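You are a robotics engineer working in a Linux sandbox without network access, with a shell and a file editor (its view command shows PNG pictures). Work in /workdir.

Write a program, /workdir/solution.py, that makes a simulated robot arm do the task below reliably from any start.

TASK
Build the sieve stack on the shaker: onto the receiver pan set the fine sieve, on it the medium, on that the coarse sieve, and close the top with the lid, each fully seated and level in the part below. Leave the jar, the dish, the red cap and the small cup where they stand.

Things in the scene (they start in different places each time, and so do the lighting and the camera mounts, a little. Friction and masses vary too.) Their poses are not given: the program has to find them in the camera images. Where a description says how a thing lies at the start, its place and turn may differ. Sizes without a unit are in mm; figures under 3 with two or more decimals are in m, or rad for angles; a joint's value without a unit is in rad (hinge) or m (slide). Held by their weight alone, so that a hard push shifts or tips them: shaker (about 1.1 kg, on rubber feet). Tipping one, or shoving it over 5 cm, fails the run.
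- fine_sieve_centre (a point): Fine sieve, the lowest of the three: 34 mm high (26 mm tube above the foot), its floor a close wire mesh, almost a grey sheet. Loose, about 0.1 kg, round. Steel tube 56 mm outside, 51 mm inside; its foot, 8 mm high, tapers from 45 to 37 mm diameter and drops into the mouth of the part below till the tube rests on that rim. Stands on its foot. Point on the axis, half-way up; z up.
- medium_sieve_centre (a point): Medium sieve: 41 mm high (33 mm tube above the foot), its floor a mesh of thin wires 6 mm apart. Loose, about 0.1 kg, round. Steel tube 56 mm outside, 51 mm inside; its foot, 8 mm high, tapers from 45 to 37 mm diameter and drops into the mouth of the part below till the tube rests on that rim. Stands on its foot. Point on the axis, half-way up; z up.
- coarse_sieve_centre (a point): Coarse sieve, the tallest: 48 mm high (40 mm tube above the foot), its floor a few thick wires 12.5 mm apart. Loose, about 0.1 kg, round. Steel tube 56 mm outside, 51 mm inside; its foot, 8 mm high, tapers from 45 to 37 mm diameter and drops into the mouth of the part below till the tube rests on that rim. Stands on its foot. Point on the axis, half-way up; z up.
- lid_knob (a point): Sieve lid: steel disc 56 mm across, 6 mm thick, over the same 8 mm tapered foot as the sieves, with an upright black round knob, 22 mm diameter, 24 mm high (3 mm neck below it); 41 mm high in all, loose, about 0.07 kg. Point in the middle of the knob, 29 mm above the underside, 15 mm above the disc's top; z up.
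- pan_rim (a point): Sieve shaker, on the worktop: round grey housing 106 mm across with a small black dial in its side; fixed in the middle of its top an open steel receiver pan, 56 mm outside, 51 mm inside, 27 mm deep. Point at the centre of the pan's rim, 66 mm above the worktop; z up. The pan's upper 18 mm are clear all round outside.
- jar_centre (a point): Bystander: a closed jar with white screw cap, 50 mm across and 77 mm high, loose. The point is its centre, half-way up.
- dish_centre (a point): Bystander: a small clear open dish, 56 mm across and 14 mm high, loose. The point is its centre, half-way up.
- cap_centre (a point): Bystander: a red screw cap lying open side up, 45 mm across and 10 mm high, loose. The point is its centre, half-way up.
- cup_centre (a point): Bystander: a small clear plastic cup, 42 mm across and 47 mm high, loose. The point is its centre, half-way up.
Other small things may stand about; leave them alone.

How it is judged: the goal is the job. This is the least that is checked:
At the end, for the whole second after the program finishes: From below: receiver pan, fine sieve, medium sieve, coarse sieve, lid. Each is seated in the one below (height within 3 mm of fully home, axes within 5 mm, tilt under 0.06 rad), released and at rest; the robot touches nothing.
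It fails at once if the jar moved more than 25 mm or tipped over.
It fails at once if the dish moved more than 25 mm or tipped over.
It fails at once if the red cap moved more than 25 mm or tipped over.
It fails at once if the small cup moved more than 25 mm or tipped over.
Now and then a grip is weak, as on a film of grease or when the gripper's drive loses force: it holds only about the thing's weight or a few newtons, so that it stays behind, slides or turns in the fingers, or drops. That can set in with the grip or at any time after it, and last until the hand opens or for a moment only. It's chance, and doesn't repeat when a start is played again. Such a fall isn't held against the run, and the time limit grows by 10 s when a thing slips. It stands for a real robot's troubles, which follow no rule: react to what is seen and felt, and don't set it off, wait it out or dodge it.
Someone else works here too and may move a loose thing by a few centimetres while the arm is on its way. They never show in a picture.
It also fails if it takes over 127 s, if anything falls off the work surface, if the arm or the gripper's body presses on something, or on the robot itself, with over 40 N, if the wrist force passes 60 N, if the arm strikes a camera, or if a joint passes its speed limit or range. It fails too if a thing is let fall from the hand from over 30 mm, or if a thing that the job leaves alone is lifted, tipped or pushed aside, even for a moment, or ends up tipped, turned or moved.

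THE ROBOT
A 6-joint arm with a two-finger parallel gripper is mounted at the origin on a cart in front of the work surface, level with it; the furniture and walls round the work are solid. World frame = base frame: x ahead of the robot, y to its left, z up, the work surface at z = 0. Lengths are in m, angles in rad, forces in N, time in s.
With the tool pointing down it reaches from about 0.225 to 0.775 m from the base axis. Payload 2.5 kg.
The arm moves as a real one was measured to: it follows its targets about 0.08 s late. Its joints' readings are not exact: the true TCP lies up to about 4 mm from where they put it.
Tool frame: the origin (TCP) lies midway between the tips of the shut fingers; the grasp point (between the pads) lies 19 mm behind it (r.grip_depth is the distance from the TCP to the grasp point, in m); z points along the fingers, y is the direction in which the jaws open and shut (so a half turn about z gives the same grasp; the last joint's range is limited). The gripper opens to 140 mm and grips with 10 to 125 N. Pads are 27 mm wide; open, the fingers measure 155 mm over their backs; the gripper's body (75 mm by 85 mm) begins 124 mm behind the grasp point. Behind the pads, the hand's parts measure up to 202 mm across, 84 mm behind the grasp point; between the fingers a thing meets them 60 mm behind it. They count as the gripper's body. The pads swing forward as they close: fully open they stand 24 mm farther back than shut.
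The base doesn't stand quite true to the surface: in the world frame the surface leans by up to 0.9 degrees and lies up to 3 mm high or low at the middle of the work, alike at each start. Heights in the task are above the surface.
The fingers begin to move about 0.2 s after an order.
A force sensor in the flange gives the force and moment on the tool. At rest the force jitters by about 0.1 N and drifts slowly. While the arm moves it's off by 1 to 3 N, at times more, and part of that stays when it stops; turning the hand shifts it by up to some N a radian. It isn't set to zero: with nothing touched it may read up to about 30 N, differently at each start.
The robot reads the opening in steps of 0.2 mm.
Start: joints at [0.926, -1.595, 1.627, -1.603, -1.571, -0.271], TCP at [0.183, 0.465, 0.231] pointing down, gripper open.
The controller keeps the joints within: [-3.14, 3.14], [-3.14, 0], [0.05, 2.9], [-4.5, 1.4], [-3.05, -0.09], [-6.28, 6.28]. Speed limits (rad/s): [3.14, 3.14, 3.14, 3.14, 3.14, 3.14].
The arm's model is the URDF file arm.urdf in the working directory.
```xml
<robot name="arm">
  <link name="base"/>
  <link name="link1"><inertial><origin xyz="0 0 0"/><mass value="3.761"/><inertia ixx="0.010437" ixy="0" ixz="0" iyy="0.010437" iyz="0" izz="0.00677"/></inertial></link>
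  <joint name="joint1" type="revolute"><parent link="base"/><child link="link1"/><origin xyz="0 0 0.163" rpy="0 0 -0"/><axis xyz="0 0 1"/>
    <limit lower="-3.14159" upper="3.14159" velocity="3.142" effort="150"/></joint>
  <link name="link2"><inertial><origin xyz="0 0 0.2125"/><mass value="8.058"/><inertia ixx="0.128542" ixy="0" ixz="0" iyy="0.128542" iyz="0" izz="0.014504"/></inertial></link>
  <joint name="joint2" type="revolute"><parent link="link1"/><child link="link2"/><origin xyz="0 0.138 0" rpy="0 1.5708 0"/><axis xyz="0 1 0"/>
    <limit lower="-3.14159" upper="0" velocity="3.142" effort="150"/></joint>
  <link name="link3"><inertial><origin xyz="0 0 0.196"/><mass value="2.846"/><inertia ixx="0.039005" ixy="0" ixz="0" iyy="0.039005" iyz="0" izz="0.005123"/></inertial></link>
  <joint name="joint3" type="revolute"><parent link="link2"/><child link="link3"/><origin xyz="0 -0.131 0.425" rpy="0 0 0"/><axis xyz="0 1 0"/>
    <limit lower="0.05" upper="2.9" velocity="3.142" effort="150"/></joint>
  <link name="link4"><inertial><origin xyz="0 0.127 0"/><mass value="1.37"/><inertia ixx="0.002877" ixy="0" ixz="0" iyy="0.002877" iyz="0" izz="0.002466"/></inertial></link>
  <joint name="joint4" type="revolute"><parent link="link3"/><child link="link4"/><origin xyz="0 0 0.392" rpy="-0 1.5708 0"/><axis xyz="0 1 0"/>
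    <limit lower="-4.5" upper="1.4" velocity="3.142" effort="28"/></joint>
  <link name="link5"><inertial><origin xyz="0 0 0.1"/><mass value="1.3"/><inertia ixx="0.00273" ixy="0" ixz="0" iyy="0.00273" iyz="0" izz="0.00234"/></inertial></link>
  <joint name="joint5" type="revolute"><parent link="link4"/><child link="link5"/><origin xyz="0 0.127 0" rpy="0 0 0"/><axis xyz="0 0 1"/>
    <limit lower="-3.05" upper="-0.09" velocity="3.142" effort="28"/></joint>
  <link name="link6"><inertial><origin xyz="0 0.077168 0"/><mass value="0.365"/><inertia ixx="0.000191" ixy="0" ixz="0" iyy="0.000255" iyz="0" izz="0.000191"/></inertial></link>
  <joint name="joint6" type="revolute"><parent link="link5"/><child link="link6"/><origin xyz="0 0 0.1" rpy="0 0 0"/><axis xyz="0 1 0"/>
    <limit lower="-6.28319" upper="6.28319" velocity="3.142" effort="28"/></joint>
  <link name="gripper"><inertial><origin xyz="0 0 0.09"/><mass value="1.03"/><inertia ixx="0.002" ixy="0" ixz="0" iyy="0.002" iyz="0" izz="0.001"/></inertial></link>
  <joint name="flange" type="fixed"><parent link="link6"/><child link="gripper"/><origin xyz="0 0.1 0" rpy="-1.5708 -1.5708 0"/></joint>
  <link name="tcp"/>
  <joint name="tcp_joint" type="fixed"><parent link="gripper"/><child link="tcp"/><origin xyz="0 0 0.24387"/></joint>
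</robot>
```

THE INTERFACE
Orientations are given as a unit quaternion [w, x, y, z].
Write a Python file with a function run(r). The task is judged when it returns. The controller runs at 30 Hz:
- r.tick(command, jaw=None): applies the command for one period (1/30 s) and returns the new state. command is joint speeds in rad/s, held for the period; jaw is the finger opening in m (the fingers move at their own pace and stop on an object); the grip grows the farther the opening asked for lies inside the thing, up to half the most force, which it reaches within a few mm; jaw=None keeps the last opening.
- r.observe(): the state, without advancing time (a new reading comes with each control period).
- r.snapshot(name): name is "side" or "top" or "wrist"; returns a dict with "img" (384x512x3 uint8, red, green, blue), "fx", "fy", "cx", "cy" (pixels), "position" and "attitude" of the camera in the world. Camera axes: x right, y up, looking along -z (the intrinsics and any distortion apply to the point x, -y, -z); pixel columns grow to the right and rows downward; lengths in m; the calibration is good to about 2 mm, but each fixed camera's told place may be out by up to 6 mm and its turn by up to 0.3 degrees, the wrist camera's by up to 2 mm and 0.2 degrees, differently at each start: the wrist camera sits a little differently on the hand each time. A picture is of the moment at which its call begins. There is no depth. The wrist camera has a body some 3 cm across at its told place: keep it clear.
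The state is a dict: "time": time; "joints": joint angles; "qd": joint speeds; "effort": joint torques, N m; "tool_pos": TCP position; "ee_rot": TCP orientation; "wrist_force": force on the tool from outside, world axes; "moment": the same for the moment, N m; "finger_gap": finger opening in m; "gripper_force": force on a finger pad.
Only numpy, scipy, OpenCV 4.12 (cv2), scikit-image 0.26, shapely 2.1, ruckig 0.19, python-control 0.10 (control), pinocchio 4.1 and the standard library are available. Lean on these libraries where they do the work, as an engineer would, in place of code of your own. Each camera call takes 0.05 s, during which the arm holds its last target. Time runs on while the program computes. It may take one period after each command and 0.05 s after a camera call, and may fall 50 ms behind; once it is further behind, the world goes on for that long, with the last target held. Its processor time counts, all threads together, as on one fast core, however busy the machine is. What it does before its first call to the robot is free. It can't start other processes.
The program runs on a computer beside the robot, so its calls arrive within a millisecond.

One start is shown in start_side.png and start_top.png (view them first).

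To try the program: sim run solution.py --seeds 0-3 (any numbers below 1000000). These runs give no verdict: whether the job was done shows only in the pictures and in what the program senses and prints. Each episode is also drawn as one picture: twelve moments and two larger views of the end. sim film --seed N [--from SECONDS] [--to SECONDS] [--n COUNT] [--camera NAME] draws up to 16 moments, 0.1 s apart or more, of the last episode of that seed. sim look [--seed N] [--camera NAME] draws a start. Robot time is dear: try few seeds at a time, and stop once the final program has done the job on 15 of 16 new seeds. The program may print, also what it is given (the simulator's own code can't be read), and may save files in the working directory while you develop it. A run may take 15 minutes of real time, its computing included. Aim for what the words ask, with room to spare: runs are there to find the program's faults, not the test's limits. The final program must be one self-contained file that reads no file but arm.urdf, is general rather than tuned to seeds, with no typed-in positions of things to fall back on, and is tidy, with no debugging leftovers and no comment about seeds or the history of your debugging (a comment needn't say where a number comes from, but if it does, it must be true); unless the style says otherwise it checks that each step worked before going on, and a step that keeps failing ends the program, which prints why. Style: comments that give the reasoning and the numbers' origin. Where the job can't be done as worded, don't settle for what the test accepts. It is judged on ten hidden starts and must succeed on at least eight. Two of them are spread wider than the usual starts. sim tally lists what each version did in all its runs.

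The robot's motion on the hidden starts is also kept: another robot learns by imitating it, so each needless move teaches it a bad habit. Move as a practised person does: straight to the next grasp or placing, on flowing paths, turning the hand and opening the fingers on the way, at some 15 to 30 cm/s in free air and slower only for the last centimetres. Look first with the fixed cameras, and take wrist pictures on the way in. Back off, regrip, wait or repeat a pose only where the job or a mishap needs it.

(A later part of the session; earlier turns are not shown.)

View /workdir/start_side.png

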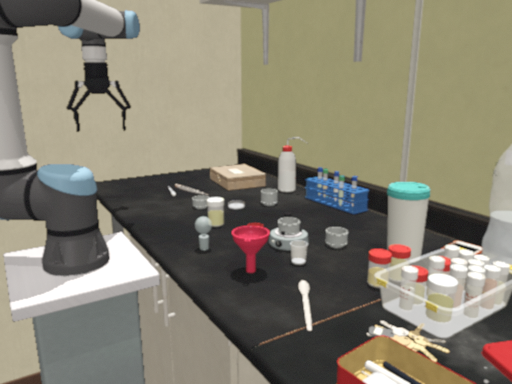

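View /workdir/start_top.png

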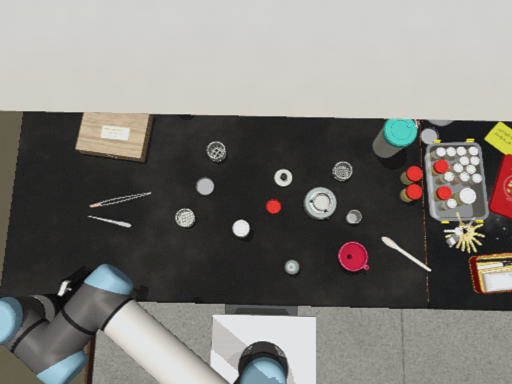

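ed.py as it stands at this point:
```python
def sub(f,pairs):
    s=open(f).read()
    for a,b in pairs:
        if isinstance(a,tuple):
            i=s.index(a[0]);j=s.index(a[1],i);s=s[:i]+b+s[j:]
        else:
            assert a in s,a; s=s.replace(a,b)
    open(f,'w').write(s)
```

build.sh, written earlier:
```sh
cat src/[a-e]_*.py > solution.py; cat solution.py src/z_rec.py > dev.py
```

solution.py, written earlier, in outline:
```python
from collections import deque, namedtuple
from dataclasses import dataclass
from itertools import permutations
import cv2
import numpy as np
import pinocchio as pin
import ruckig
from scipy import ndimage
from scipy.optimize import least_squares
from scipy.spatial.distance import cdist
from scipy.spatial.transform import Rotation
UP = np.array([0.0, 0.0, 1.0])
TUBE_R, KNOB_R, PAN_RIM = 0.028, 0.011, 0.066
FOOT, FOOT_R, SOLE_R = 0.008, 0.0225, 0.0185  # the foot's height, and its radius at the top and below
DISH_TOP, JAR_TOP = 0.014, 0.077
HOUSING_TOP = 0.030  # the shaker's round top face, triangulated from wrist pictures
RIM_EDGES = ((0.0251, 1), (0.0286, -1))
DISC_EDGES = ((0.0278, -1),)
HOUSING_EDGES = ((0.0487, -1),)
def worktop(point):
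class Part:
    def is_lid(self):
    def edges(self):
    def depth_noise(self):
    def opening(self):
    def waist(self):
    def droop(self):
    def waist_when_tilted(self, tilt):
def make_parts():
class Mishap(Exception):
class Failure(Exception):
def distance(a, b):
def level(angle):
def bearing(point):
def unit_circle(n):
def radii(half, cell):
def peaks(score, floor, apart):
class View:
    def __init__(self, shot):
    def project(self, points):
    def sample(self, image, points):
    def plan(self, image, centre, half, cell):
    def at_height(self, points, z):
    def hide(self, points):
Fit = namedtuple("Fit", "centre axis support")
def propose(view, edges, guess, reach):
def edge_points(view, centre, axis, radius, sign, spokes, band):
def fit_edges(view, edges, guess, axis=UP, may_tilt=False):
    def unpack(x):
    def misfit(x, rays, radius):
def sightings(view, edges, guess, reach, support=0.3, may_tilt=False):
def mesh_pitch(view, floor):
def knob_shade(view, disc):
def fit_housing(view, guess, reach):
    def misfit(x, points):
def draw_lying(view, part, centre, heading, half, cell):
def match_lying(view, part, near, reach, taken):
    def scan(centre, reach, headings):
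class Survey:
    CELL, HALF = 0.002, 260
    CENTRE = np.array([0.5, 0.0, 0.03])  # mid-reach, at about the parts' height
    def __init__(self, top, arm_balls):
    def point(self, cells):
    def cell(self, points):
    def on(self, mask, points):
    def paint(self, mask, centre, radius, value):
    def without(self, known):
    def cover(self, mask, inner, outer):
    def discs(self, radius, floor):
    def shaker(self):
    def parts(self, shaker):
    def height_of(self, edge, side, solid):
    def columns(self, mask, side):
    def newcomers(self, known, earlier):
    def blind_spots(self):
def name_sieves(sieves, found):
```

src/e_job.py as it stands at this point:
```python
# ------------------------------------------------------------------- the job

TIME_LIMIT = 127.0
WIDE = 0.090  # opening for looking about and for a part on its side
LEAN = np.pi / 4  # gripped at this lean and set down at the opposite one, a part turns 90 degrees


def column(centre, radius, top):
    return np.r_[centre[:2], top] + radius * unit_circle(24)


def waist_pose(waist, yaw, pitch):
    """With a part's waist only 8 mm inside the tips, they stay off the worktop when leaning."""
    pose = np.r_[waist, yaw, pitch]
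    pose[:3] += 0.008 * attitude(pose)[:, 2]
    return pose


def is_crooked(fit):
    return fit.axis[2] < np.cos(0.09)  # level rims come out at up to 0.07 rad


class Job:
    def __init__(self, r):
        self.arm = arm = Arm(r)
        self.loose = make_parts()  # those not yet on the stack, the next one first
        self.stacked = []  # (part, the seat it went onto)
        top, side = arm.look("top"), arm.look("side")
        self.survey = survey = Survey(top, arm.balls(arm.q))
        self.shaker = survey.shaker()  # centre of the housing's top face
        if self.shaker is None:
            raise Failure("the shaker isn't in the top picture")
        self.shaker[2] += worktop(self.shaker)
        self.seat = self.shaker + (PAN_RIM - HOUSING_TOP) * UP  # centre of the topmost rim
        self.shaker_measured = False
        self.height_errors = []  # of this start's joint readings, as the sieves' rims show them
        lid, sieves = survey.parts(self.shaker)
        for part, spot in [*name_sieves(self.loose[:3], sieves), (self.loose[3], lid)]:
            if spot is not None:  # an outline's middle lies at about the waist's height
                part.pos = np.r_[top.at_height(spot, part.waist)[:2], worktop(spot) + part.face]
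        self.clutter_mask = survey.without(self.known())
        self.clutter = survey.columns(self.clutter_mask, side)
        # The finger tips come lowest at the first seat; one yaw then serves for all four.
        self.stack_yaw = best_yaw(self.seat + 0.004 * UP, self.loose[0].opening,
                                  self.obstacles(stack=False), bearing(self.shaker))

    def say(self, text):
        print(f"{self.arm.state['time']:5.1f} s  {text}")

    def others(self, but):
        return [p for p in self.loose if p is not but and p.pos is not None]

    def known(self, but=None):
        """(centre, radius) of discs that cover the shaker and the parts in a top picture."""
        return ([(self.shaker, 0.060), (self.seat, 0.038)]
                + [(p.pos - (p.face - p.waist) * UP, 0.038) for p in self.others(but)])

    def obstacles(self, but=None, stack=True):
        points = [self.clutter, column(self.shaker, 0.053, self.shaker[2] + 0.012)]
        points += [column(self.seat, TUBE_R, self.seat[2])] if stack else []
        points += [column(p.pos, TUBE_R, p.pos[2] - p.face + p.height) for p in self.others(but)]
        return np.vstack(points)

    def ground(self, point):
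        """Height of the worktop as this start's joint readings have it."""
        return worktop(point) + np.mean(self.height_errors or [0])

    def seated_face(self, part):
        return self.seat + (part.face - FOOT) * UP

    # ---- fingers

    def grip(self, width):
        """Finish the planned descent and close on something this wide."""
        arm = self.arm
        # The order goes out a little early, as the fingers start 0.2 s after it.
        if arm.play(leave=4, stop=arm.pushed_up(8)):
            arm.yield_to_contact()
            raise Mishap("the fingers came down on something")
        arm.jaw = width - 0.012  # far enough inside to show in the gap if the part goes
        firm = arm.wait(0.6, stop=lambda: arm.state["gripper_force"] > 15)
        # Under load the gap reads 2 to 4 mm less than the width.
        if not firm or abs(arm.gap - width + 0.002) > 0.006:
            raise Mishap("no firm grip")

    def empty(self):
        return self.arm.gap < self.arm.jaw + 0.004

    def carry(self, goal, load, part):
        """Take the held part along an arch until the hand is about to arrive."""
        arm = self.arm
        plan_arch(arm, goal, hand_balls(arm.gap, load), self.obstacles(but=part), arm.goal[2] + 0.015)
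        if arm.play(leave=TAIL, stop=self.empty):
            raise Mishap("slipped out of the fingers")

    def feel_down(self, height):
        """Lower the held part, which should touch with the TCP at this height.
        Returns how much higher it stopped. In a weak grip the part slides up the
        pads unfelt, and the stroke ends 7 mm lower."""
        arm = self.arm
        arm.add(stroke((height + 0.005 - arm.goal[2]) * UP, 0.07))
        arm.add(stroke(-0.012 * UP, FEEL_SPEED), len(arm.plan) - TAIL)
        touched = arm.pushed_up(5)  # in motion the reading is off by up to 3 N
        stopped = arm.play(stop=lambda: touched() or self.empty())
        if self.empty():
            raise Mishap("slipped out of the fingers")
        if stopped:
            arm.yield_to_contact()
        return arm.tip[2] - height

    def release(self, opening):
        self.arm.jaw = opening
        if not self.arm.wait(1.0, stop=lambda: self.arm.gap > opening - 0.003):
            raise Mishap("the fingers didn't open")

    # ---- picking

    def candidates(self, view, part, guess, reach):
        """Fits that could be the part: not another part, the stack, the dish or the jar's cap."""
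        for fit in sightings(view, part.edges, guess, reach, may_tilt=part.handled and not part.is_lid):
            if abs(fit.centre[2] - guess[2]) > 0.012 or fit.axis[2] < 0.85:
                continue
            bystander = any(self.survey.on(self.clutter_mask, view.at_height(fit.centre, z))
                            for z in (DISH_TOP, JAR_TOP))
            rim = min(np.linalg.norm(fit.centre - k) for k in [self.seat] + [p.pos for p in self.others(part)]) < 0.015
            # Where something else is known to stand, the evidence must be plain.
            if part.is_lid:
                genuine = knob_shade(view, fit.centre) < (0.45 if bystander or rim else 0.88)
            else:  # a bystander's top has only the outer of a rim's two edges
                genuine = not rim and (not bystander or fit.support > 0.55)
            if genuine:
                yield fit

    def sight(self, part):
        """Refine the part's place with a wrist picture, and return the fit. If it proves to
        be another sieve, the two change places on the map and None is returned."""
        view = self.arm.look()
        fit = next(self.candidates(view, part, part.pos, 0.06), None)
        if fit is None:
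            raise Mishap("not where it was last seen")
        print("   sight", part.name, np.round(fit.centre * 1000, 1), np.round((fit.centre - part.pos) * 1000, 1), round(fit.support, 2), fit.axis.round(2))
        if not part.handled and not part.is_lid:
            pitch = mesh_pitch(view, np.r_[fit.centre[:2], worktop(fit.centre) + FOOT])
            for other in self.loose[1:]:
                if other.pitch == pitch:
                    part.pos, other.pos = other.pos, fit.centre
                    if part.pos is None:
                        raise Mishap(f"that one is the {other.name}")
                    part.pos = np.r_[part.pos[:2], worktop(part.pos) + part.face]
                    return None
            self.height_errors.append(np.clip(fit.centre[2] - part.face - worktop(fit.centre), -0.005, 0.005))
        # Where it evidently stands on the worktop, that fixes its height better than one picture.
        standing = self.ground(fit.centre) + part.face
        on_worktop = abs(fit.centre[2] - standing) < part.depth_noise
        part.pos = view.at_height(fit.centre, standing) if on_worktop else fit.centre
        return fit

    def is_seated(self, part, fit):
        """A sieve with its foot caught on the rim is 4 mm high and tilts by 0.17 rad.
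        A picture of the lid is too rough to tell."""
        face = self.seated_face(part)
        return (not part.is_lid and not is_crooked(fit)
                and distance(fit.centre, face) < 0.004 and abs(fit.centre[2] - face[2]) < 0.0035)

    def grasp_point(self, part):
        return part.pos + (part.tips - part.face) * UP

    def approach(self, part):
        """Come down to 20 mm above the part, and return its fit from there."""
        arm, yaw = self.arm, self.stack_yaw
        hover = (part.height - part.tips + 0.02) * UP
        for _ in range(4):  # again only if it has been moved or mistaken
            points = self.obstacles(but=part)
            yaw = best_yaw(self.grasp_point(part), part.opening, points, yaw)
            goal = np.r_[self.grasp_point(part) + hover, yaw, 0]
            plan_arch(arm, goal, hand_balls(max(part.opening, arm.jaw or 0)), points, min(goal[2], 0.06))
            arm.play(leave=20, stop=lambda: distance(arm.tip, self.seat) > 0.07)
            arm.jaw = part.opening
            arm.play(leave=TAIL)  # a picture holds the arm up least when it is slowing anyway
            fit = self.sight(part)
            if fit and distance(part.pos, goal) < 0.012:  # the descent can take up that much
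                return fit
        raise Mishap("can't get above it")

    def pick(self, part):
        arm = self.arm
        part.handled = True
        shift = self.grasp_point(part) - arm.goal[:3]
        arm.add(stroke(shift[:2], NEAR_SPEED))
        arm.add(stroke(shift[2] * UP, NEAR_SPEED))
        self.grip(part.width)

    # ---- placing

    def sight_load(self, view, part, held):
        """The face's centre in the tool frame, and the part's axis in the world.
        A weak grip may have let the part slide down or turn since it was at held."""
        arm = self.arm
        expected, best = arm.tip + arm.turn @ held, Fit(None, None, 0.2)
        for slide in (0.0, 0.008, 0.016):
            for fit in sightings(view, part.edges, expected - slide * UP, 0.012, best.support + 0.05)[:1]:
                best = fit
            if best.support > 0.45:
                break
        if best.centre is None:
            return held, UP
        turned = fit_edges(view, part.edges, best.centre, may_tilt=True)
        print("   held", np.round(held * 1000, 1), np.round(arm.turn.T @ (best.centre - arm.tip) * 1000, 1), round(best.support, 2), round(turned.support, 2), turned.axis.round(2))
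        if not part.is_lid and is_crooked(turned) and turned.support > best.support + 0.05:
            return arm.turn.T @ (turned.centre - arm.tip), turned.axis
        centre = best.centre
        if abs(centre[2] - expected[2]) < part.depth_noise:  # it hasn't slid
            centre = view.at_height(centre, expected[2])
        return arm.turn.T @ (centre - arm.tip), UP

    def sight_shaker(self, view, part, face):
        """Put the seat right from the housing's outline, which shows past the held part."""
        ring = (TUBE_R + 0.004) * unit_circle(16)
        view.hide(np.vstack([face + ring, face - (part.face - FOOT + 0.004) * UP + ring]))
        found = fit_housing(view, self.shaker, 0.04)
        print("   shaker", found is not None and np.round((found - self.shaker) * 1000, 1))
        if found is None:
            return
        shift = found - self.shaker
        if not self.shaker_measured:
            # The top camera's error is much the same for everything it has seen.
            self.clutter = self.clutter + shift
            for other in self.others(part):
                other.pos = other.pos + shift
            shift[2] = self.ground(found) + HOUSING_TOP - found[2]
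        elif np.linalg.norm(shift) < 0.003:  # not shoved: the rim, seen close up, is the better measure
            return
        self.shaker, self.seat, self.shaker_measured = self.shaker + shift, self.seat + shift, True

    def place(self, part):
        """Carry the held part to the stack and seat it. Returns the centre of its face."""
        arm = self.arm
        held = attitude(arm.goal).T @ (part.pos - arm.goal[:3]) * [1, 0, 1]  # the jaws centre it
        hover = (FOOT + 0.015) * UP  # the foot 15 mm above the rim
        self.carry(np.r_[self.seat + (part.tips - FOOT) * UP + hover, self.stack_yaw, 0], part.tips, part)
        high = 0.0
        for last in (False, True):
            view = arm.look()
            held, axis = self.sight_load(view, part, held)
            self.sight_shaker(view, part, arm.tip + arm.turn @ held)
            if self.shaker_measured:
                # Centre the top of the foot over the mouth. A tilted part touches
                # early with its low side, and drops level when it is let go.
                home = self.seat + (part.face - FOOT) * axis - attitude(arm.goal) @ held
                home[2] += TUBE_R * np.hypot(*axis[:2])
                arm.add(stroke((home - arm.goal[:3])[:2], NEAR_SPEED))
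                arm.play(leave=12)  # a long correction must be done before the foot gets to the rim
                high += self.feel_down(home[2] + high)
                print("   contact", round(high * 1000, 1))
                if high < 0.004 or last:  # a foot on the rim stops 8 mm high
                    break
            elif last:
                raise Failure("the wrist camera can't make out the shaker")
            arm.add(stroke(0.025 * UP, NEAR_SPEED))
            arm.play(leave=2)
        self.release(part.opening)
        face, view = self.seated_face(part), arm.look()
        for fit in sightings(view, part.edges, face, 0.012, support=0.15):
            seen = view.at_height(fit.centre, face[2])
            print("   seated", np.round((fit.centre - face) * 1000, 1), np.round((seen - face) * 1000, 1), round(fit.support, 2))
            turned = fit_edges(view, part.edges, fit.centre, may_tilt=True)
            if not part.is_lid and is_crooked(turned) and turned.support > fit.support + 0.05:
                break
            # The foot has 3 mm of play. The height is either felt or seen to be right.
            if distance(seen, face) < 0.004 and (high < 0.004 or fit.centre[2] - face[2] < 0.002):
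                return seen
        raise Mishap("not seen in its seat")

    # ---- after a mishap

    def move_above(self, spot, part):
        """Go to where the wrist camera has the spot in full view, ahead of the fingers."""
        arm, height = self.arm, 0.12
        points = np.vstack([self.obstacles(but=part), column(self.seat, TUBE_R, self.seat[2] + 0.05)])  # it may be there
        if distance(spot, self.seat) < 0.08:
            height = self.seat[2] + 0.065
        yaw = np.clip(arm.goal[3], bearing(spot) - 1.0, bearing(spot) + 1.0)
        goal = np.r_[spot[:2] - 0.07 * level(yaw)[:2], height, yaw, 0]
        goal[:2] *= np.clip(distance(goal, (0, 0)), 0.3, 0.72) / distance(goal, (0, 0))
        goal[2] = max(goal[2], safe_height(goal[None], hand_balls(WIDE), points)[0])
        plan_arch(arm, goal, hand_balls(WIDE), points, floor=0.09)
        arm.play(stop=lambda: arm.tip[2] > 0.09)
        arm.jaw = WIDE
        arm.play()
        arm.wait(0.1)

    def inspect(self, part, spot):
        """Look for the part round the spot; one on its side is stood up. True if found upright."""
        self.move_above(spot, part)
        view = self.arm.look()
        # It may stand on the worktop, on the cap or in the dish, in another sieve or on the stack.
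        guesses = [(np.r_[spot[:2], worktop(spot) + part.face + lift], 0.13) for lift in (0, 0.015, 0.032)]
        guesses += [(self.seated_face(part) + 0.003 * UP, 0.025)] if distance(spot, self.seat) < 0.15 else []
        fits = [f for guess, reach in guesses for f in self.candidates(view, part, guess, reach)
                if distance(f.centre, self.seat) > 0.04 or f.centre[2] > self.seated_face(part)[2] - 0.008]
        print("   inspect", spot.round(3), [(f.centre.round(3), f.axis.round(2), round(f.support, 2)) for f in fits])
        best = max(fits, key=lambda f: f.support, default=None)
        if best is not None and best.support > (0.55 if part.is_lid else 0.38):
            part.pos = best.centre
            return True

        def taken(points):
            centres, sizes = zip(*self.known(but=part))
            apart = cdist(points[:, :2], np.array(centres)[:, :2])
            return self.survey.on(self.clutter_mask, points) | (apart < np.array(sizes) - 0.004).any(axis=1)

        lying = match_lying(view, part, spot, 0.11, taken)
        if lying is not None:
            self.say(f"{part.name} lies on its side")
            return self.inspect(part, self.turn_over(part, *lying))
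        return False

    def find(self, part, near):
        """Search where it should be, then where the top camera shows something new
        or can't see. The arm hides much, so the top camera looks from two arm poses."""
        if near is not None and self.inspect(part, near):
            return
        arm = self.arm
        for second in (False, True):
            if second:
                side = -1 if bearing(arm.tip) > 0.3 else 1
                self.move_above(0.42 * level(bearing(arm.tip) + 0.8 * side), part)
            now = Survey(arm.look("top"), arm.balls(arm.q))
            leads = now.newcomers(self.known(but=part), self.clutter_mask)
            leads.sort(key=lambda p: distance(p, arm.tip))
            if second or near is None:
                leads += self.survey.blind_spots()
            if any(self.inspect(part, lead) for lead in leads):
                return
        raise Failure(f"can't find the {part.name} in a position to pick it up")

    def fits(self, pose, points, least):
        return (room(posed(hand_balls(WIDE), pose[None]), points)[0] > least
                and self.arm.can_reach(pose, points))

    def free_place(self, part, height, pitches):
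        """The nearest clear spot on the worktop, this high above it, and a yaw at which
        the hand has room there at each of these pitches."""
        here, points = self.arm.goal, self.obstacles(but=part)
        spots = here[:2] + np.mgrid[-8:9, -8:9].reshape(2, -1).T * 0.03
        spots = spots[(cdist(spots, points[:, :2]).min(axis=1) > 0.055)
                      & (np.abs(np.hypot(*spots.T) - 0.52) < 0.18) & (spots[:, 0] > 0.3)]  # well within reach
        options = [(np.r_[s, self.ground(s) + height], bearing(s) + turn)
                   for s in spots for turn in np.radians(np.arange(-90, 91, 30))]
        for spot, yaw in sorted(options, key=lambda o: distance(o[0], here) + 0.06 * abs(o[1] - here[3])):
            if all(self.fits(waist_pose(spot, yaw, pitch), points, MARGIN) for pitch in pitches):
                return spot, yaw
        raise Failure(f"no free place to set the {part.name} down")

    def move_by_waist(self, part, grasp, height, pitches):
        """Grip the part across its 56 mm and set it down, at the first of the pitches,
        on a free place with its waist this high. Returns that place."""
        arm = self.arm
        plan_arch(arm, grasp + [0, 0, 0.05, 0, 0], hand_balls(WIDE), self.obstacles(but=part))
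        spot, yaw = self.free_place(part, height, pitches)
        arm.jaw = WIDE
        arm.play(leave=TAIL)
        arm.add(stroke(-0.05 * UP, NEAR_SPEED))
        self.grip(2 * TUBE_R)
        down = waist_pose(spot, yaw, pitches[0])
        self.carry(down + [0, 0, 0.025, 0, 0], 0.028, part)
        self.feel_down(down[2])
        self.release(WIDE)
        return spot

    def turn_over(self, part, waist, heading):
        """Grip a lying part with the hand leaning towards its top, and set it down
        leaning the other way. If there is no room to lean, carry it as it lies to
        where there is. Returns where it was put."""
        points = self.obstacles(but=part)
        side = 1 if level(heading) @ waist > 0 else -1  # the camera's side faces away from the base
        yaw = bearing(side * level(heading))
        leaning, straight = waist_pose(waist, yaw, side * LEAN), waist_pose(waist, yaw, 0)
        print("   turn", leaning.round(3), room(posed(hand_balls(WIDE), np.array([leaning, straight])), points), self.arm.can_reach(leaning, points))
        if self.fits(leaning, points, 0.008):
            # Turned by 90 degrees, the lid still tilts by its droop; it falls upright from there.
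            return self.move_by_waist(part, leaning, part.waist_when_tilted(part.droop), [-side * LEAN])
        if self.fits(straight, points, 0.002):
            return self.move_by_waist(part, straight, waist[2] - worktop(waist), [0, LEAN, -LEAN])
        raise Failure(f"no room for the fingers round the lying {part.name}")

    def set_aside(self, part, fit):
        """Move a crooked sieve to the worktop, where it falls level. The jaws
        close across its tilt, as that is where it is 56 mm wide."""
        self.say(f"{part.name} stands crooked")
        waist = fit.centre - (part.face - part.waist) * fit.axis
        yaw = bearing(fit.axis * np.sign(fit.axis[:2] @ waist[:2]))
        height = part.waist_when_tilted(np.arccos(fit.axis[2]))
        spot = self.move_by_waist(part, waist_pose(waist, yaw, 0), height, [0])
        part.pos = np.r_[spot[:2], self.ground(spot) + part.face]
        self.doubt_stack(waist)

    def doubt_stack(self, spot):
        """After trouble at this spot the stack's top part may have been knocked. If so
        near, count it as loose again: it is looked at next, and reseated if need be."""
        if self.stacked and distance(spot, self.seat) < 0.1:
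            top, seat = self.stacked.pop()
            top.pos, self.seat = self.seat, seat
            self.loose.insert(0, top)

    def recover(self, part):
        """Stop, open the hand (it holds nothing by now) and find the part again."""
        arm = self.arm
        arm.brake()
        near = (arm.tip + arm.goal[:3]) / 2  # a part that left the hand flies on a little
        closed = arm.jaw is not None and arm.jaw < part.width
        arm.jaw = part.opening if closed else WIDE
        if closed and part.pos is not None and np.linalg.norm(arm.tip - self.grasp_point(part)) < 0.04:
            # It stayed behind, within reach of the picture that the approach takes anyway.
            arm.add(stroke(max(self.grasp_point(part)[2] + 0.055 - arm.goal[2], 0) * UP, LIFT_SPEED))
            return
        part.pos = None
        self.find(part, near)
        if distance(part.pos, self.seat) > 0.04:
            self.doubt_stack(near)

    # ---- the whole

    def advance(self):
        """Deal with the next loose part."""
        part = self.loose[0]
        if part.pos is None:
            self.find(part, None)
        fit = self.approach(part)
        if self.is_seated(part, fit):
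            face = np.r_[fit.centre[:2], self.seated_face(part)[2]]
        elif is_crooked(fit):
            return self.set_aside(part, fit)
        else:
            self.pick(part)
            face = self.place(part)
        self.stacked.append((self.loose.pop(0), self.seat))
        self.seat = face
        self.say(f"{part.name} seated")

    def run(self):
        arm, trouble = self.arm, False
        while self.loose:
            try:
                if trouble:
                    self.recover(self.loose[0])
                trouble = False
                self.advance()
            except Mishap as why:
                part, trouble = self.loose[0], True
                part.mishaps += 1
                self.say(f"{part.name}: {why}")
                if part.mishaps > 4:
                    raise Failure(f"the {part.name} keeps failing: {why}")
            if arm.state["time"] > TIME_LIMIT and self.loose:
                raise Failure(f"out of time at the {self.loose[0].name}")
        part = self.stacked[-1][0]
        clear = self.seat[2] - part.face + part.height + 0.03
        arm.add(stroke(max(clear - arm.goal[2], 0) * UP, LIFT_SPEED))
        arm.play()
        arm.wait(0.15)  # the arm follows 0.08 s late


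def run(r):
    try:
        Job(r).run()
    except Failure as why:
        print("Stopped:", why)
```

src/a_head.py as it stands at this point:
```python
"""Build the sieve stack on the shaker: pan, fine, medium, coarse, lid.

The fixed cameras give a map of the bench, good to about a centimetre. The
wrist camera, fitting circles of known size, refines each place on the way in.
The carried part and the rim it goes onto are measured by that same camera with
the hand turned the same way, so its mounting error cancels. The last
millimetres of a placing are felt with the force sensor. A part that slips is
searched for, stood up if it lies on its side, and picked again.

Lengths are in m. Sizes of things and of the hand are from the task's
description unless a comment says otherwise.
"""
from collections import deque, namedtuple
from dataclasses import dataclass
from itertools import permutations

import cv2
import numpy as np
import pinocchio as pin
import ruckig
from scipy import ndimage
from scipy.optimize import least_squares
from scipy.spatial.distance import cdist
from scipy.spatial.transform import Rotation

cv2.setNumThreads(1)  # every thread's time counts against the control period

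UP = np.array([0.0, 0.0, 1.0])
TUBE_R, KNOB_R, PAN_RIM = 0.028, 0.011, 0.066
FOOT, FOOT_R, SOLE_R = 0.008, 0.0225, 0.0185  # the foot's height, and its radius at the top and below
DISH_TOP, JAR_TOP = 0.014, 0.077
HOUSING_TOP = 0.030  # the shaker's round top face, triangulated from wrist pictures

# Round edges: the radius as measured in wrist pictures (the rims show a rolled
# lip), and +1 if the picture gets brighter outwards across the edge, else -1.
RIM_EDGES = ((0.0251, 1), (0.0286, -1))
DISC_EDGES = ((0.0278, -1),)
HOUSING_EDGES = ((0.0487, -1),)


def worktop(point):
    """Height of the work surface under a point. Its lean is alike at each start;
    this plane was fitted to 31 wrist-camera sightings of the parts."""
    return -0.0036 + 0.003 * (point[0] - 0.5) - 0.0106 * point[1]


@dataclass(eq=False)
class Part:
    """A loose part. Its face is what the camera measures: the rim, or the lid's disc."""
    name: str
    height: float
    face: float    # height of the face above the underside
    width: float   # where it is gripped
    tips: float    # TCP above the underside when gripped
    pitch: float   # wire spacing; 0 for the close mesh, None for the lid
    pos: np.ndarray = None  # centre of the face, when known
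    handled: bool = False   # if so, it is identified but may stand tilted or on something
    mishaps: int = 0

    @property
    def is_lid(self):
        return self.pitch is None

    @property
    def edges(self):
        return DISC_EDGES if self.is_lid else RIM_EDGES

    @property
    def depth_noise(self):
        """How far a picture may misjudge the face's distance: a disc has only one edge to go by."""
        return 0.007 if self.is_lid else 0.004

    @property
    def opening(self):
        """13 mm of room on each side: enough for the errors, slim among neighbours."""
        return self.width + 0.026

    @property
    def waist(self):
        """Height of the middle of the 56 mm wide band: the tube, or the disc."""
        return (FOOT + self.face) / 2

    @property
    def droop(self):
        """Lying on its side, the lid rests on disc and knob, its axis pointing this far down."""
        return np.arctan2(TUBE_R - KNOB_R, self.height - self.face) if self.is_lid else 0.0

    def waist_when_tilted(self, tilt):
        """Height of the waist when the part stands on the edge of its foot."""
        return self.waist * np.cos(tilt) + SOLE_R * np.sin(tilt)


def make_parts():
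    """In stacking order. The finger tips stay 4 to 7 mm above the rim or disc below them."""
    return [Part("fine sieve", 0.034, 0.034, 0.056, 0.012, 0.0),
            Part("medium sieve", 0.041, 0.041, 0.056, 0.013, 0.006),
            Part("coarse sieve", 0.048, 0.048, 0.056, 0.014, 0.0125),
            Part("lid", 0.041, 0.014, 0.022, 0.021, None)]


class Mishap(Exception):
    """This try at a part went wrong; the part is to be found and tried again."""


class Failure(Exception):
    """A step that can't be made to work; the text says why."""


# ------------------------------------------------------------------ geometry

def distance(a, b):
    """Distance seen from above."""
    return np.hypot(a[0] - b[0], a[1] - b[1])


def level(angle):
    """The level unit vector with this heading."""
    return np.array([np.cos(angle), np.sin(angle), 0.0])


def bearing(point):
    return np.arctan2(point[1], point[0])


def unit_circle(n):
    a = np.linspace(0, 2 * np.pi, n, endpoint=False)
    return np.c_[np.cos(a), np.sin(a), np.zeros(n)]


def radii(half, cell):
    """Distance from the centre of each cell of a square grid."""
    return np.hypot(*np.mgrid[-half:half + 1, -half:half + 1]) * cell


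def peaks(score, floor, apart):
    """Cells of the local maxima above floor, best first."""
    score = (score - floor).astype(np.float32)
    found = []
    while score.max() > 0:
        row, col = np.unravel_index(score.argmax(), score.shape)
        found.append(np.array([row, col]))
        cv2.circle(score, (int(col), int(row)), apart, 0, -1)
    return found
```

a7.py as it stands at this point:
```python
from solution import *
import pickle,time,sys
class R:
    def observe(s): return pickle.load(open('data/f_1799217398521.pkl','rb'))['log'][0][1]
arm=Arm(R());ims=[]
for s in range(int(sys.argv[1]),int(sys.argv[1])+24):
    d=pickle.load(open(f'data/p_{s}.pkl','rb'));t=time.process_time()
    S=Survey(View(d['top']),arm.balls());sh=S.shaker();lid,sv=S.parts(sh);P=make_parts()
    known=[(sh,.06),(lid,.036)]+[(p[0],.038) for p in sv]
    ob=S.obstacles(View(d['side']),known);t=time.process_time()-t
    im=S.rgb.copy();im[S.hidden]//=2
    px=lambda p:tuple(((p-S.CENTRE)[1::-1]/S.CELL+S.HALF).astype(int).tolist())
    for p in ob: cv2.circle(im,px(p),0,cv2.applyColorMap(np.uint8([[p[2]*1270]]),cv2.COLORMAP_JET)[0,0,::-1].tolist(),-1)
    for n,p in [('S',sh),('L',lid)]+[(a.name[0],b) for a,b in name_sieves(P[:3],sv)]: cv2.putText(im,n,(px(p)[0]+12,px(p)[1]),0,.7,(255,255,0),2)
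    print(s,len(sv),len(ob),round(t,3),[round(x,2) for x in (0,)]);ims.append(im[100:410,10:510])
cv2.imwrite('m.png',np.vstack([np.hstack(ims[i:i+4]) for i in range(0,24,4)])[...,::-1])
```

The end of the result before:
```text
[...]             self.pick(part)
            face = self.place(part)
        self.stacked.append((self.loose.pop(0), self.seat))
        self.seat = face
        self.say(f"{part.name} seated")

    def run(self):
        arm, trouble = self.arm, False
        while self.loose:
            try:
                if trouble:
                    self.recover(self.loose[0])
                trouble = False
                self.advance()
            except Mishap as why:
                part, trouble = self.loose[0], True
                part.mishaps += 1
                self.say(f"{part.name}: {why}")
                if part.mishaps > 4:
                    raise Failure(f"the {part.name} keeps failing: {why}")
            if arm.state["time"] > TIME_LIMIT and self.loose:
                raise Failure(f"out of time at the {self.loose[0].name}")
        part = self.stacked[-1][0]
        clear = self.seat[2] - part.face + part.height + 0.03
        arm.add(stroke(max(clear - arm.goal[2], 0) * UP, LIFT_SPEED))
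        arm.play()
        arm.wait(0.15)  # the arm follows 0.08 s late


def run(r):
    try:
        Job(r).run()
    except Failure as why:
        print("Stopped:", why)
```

```bash
cd /workdir; python - <<'E'
from ed import sub
sub('src/e_job.py',[("TIME_LIMIT = 127.0\n",""),
('''            if arm.state["time"] > TIME_LIMIT and self.loose:
                raise Failure(f"out of time at the {self.loose[0].name}")
''',''),
("        self.shaker_measured = False\n","        self.shaker_measured = False\n        self.gripped = None  # the width that the fingers are closed on\n"),
("    def others(",'''    def note_trouble(self, part, why):
        self.say(f"{part.name}: {why}")
        part.troubles += 1
        if part.troubles > 6:
            raise Failure(f"the {part.name} keeps failing: {why}")

    def others('''),
(("                part, trouble = self.loose[0], True","        part = self.stacked[-1]"),'''                self.note_trouble(self.loose[0], why)
                trouble = True
'''),
('self.say(f"{part.name} lies on its side")','self.note_trouble(part, "lies on its side")'),
('self.say(f"{part.name} stands crooked")','self.note_trouble(part, "stands crooked")'),
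("        arm.jaw = width - 0.012  #","        self.gripped = width\n        arm.jaw = width - 0.012  #"),
("        self.arm.jaw = opening\n","        self.arm.jaw, self.gripped = opening, None\n"),
('''        closed = arm.jaw is not None and arm.jaw < part.width
        arm.jaw = part.opening if closed else WIDE
        if closed and part.pos''','''        width, self.gripped = self.gripped, None
        if width:
            arm.jaw = width + 2 * JAW_ROOM
        if width and part.pos'''),
("        yaw = bearing(fit.axis * np.sign(fit.axis[:2] @ waist[:2]))\n","        wish = bearing(fit.axis * np.sign(fit.axis[:2] @ waist[:2]))\n        yaw = best_yaw(waist - 0.008 * UP, WIDE, self.obstacles(but=part), wish)\n"),
("        if not part.handled and not part.is_lid:\n","        # Right under the hand no finger hides the mesh.\n        if not part.handled and not part.is_lid and distance(fit.centre, part.pos) < 0.015:\n"),
("        points = np.vstack([self.obstacles(but=part), column(self.seat, TUBE_R, self.seat[2] + 0.05)])  # it may be there\n","        on_stack = column(self.seat, TUBE_R, self.seat[2] + 0.05)  # the part may be there\n        points = np.vstack([self.obstacles(but=part), on_stack])\n"),
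('''            rim = min(np.linalg.norm(fit.centre - k) for k in [self.seat] + [p.pos for p in self.others(part)]) < 0.015
''','''            rim = cdist([fit.centre], [self.seat] + [p.pos for p in self.others(part)]).min() < 0.015
'''),
])
sub('src/a_head.py',[("    mishaps: int = 0","    troubles: int = 0"),
('''        """13 mm of room on each side: enough for the errors, slim among neighbours."""
        return self.width + 0.026''','''        return self.width + 2 * JAW_ROOM'''),
("HOUSING_TOP = 0.030","JAW_ROOM = 0.013  # beside a part: enough for the errors, slim among neighbours\nHOUSING_TOP = 0.030")])
E
sh build.sh; mkdir -p looks; time (for s in $(seq 100 199); do f=$(sim look --seed $s --camera top | awk '{print $2}'); mv $f looks/$s.png; done)
cat > a12.py <<'E'
from solution import *
import pickle,glob
d=pickle.load(open('data/p_0.pkl','rb'));st=pickle.load(open('data/f_1799217398521.pkl','rb'))['log'][0][1]
class R:
    def observe(s): return st
arm=Arm(R());rows=[];bad=[]
for f in sorted(glob.glob('looks/*')):
    w=dict(d['top'],img=cv2.imread(f)[...,::-1].copy());S=Survey(View(w),arm.balls(arm.q));sh=S.shaker()
    if sh is None: print(f,'no shaker');bad.append(f);continue
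    lid,sv=S.parts(sh);P=make_parts()
    if lid is None or len(sv)<3: print(f,lid,len(sv));bad.append(f);continue
    n=dict((a.name[0],b) for a,b in name_sieves(P[:3],sv));t=[]
    for p in (n['f'],n['m'],n['c'],lid,sh):
        r,c=S.cell(p);h=18 if p is not sh else 30;t.append(cv2.resize(S.rgb[r-h:r+h+1,c-h:c+h+1],(76,76),interpolation=cv2.INTER_CUBIC))
    t=np.hstack(t+[np.zeros((76,20,3),np.uint8)]);cv2.putText(t,f[6:9],(365,12),0,.45,(255,255,0));rows.append(t)
rows+=[rows[0]*0]*(-len(rows)%5)
cv2.imwrite('m.png',np.vstack([np.hstack(rows[i:i+5]) for i in range(0,len(rows),5)])[...,::-1])
if bad: cv2.imwrite('p.png',np.hstack([cv2.imread(f) for f in bad[:4]]))
E
python a12.py
```

View /workdir/m.png

```text

real	8m4.552s
user	0m3.895s
sys	0m1.176s
Traceback (most recent call last):
  File "/workdir/a12.py", line 14, in <module>
    r,c=S.cell(p);h=18 if p is not sh else 30;t.append(cv2.resize(S.rgb[r-h:r+h+1,c-h:c+h+1],(76,76),interpolation=cv2.INTER_CUBIC))
                                                       ~~~~~~~~~~^^^^^^^^^^^^^^^^^^^^^^^^^^^^^^^^^^^^^^^^^^^^^^^^^^^^^^^^^^^^^^^^^^
cv2.error: OpenCV(4.12.0) /io/opencv/modules/imgproc/src/resize.cpp:4208: error: (-215:Assertion failed) !ssize.empty() in function 'resize'
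```

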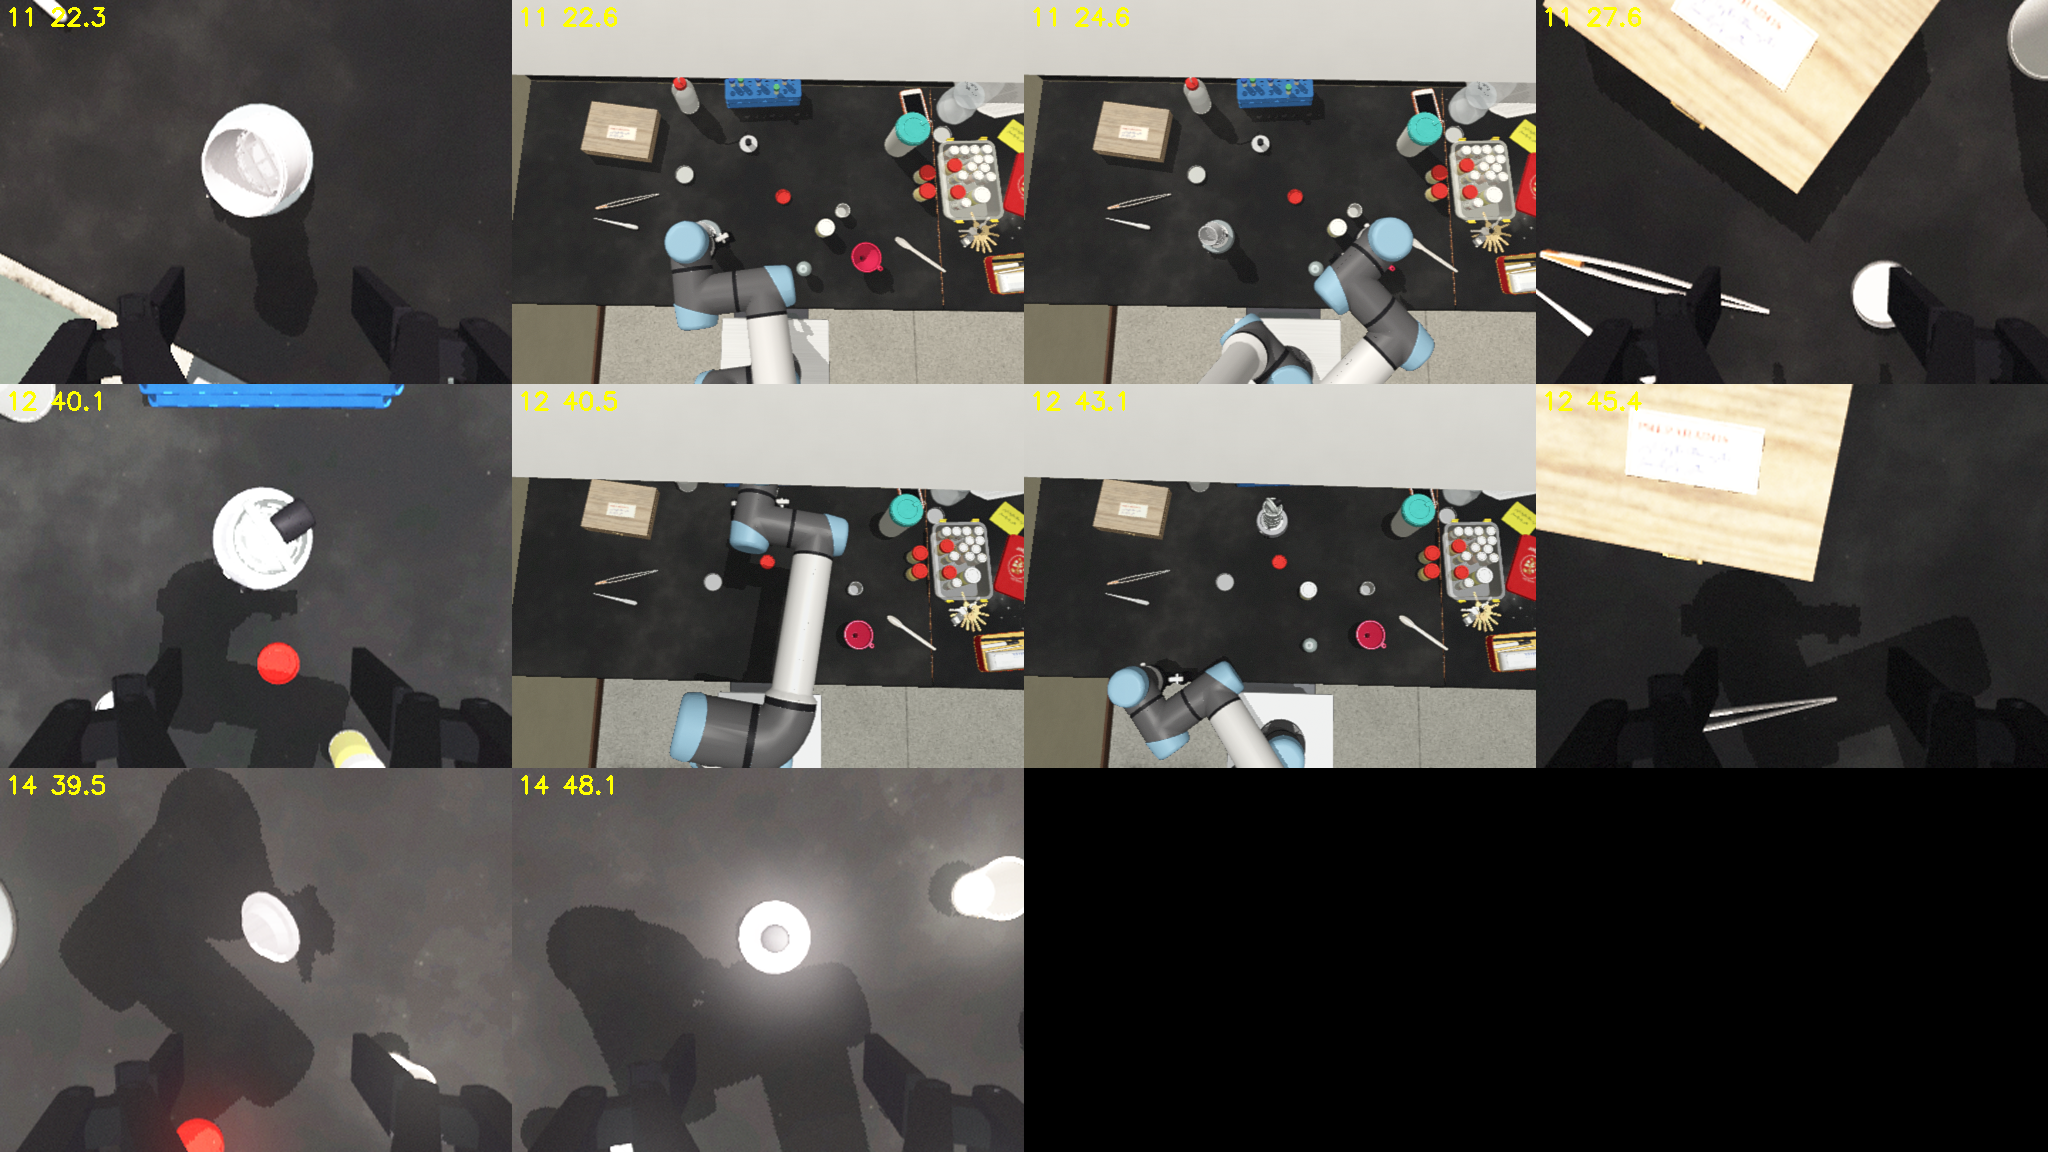

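```bash
cd /workdir; sed -i 's/S.rgb\[r-h:r+h+1,c-h:c+h+1\]/np.pad(S.rgb,((h,h),(h,h),(0,0)))[r:r+2*h+1,c:c+2*h+1]/' a12.py; python a12.py
```

View /workdir/m.png

```text
looks/154.png None 3
```

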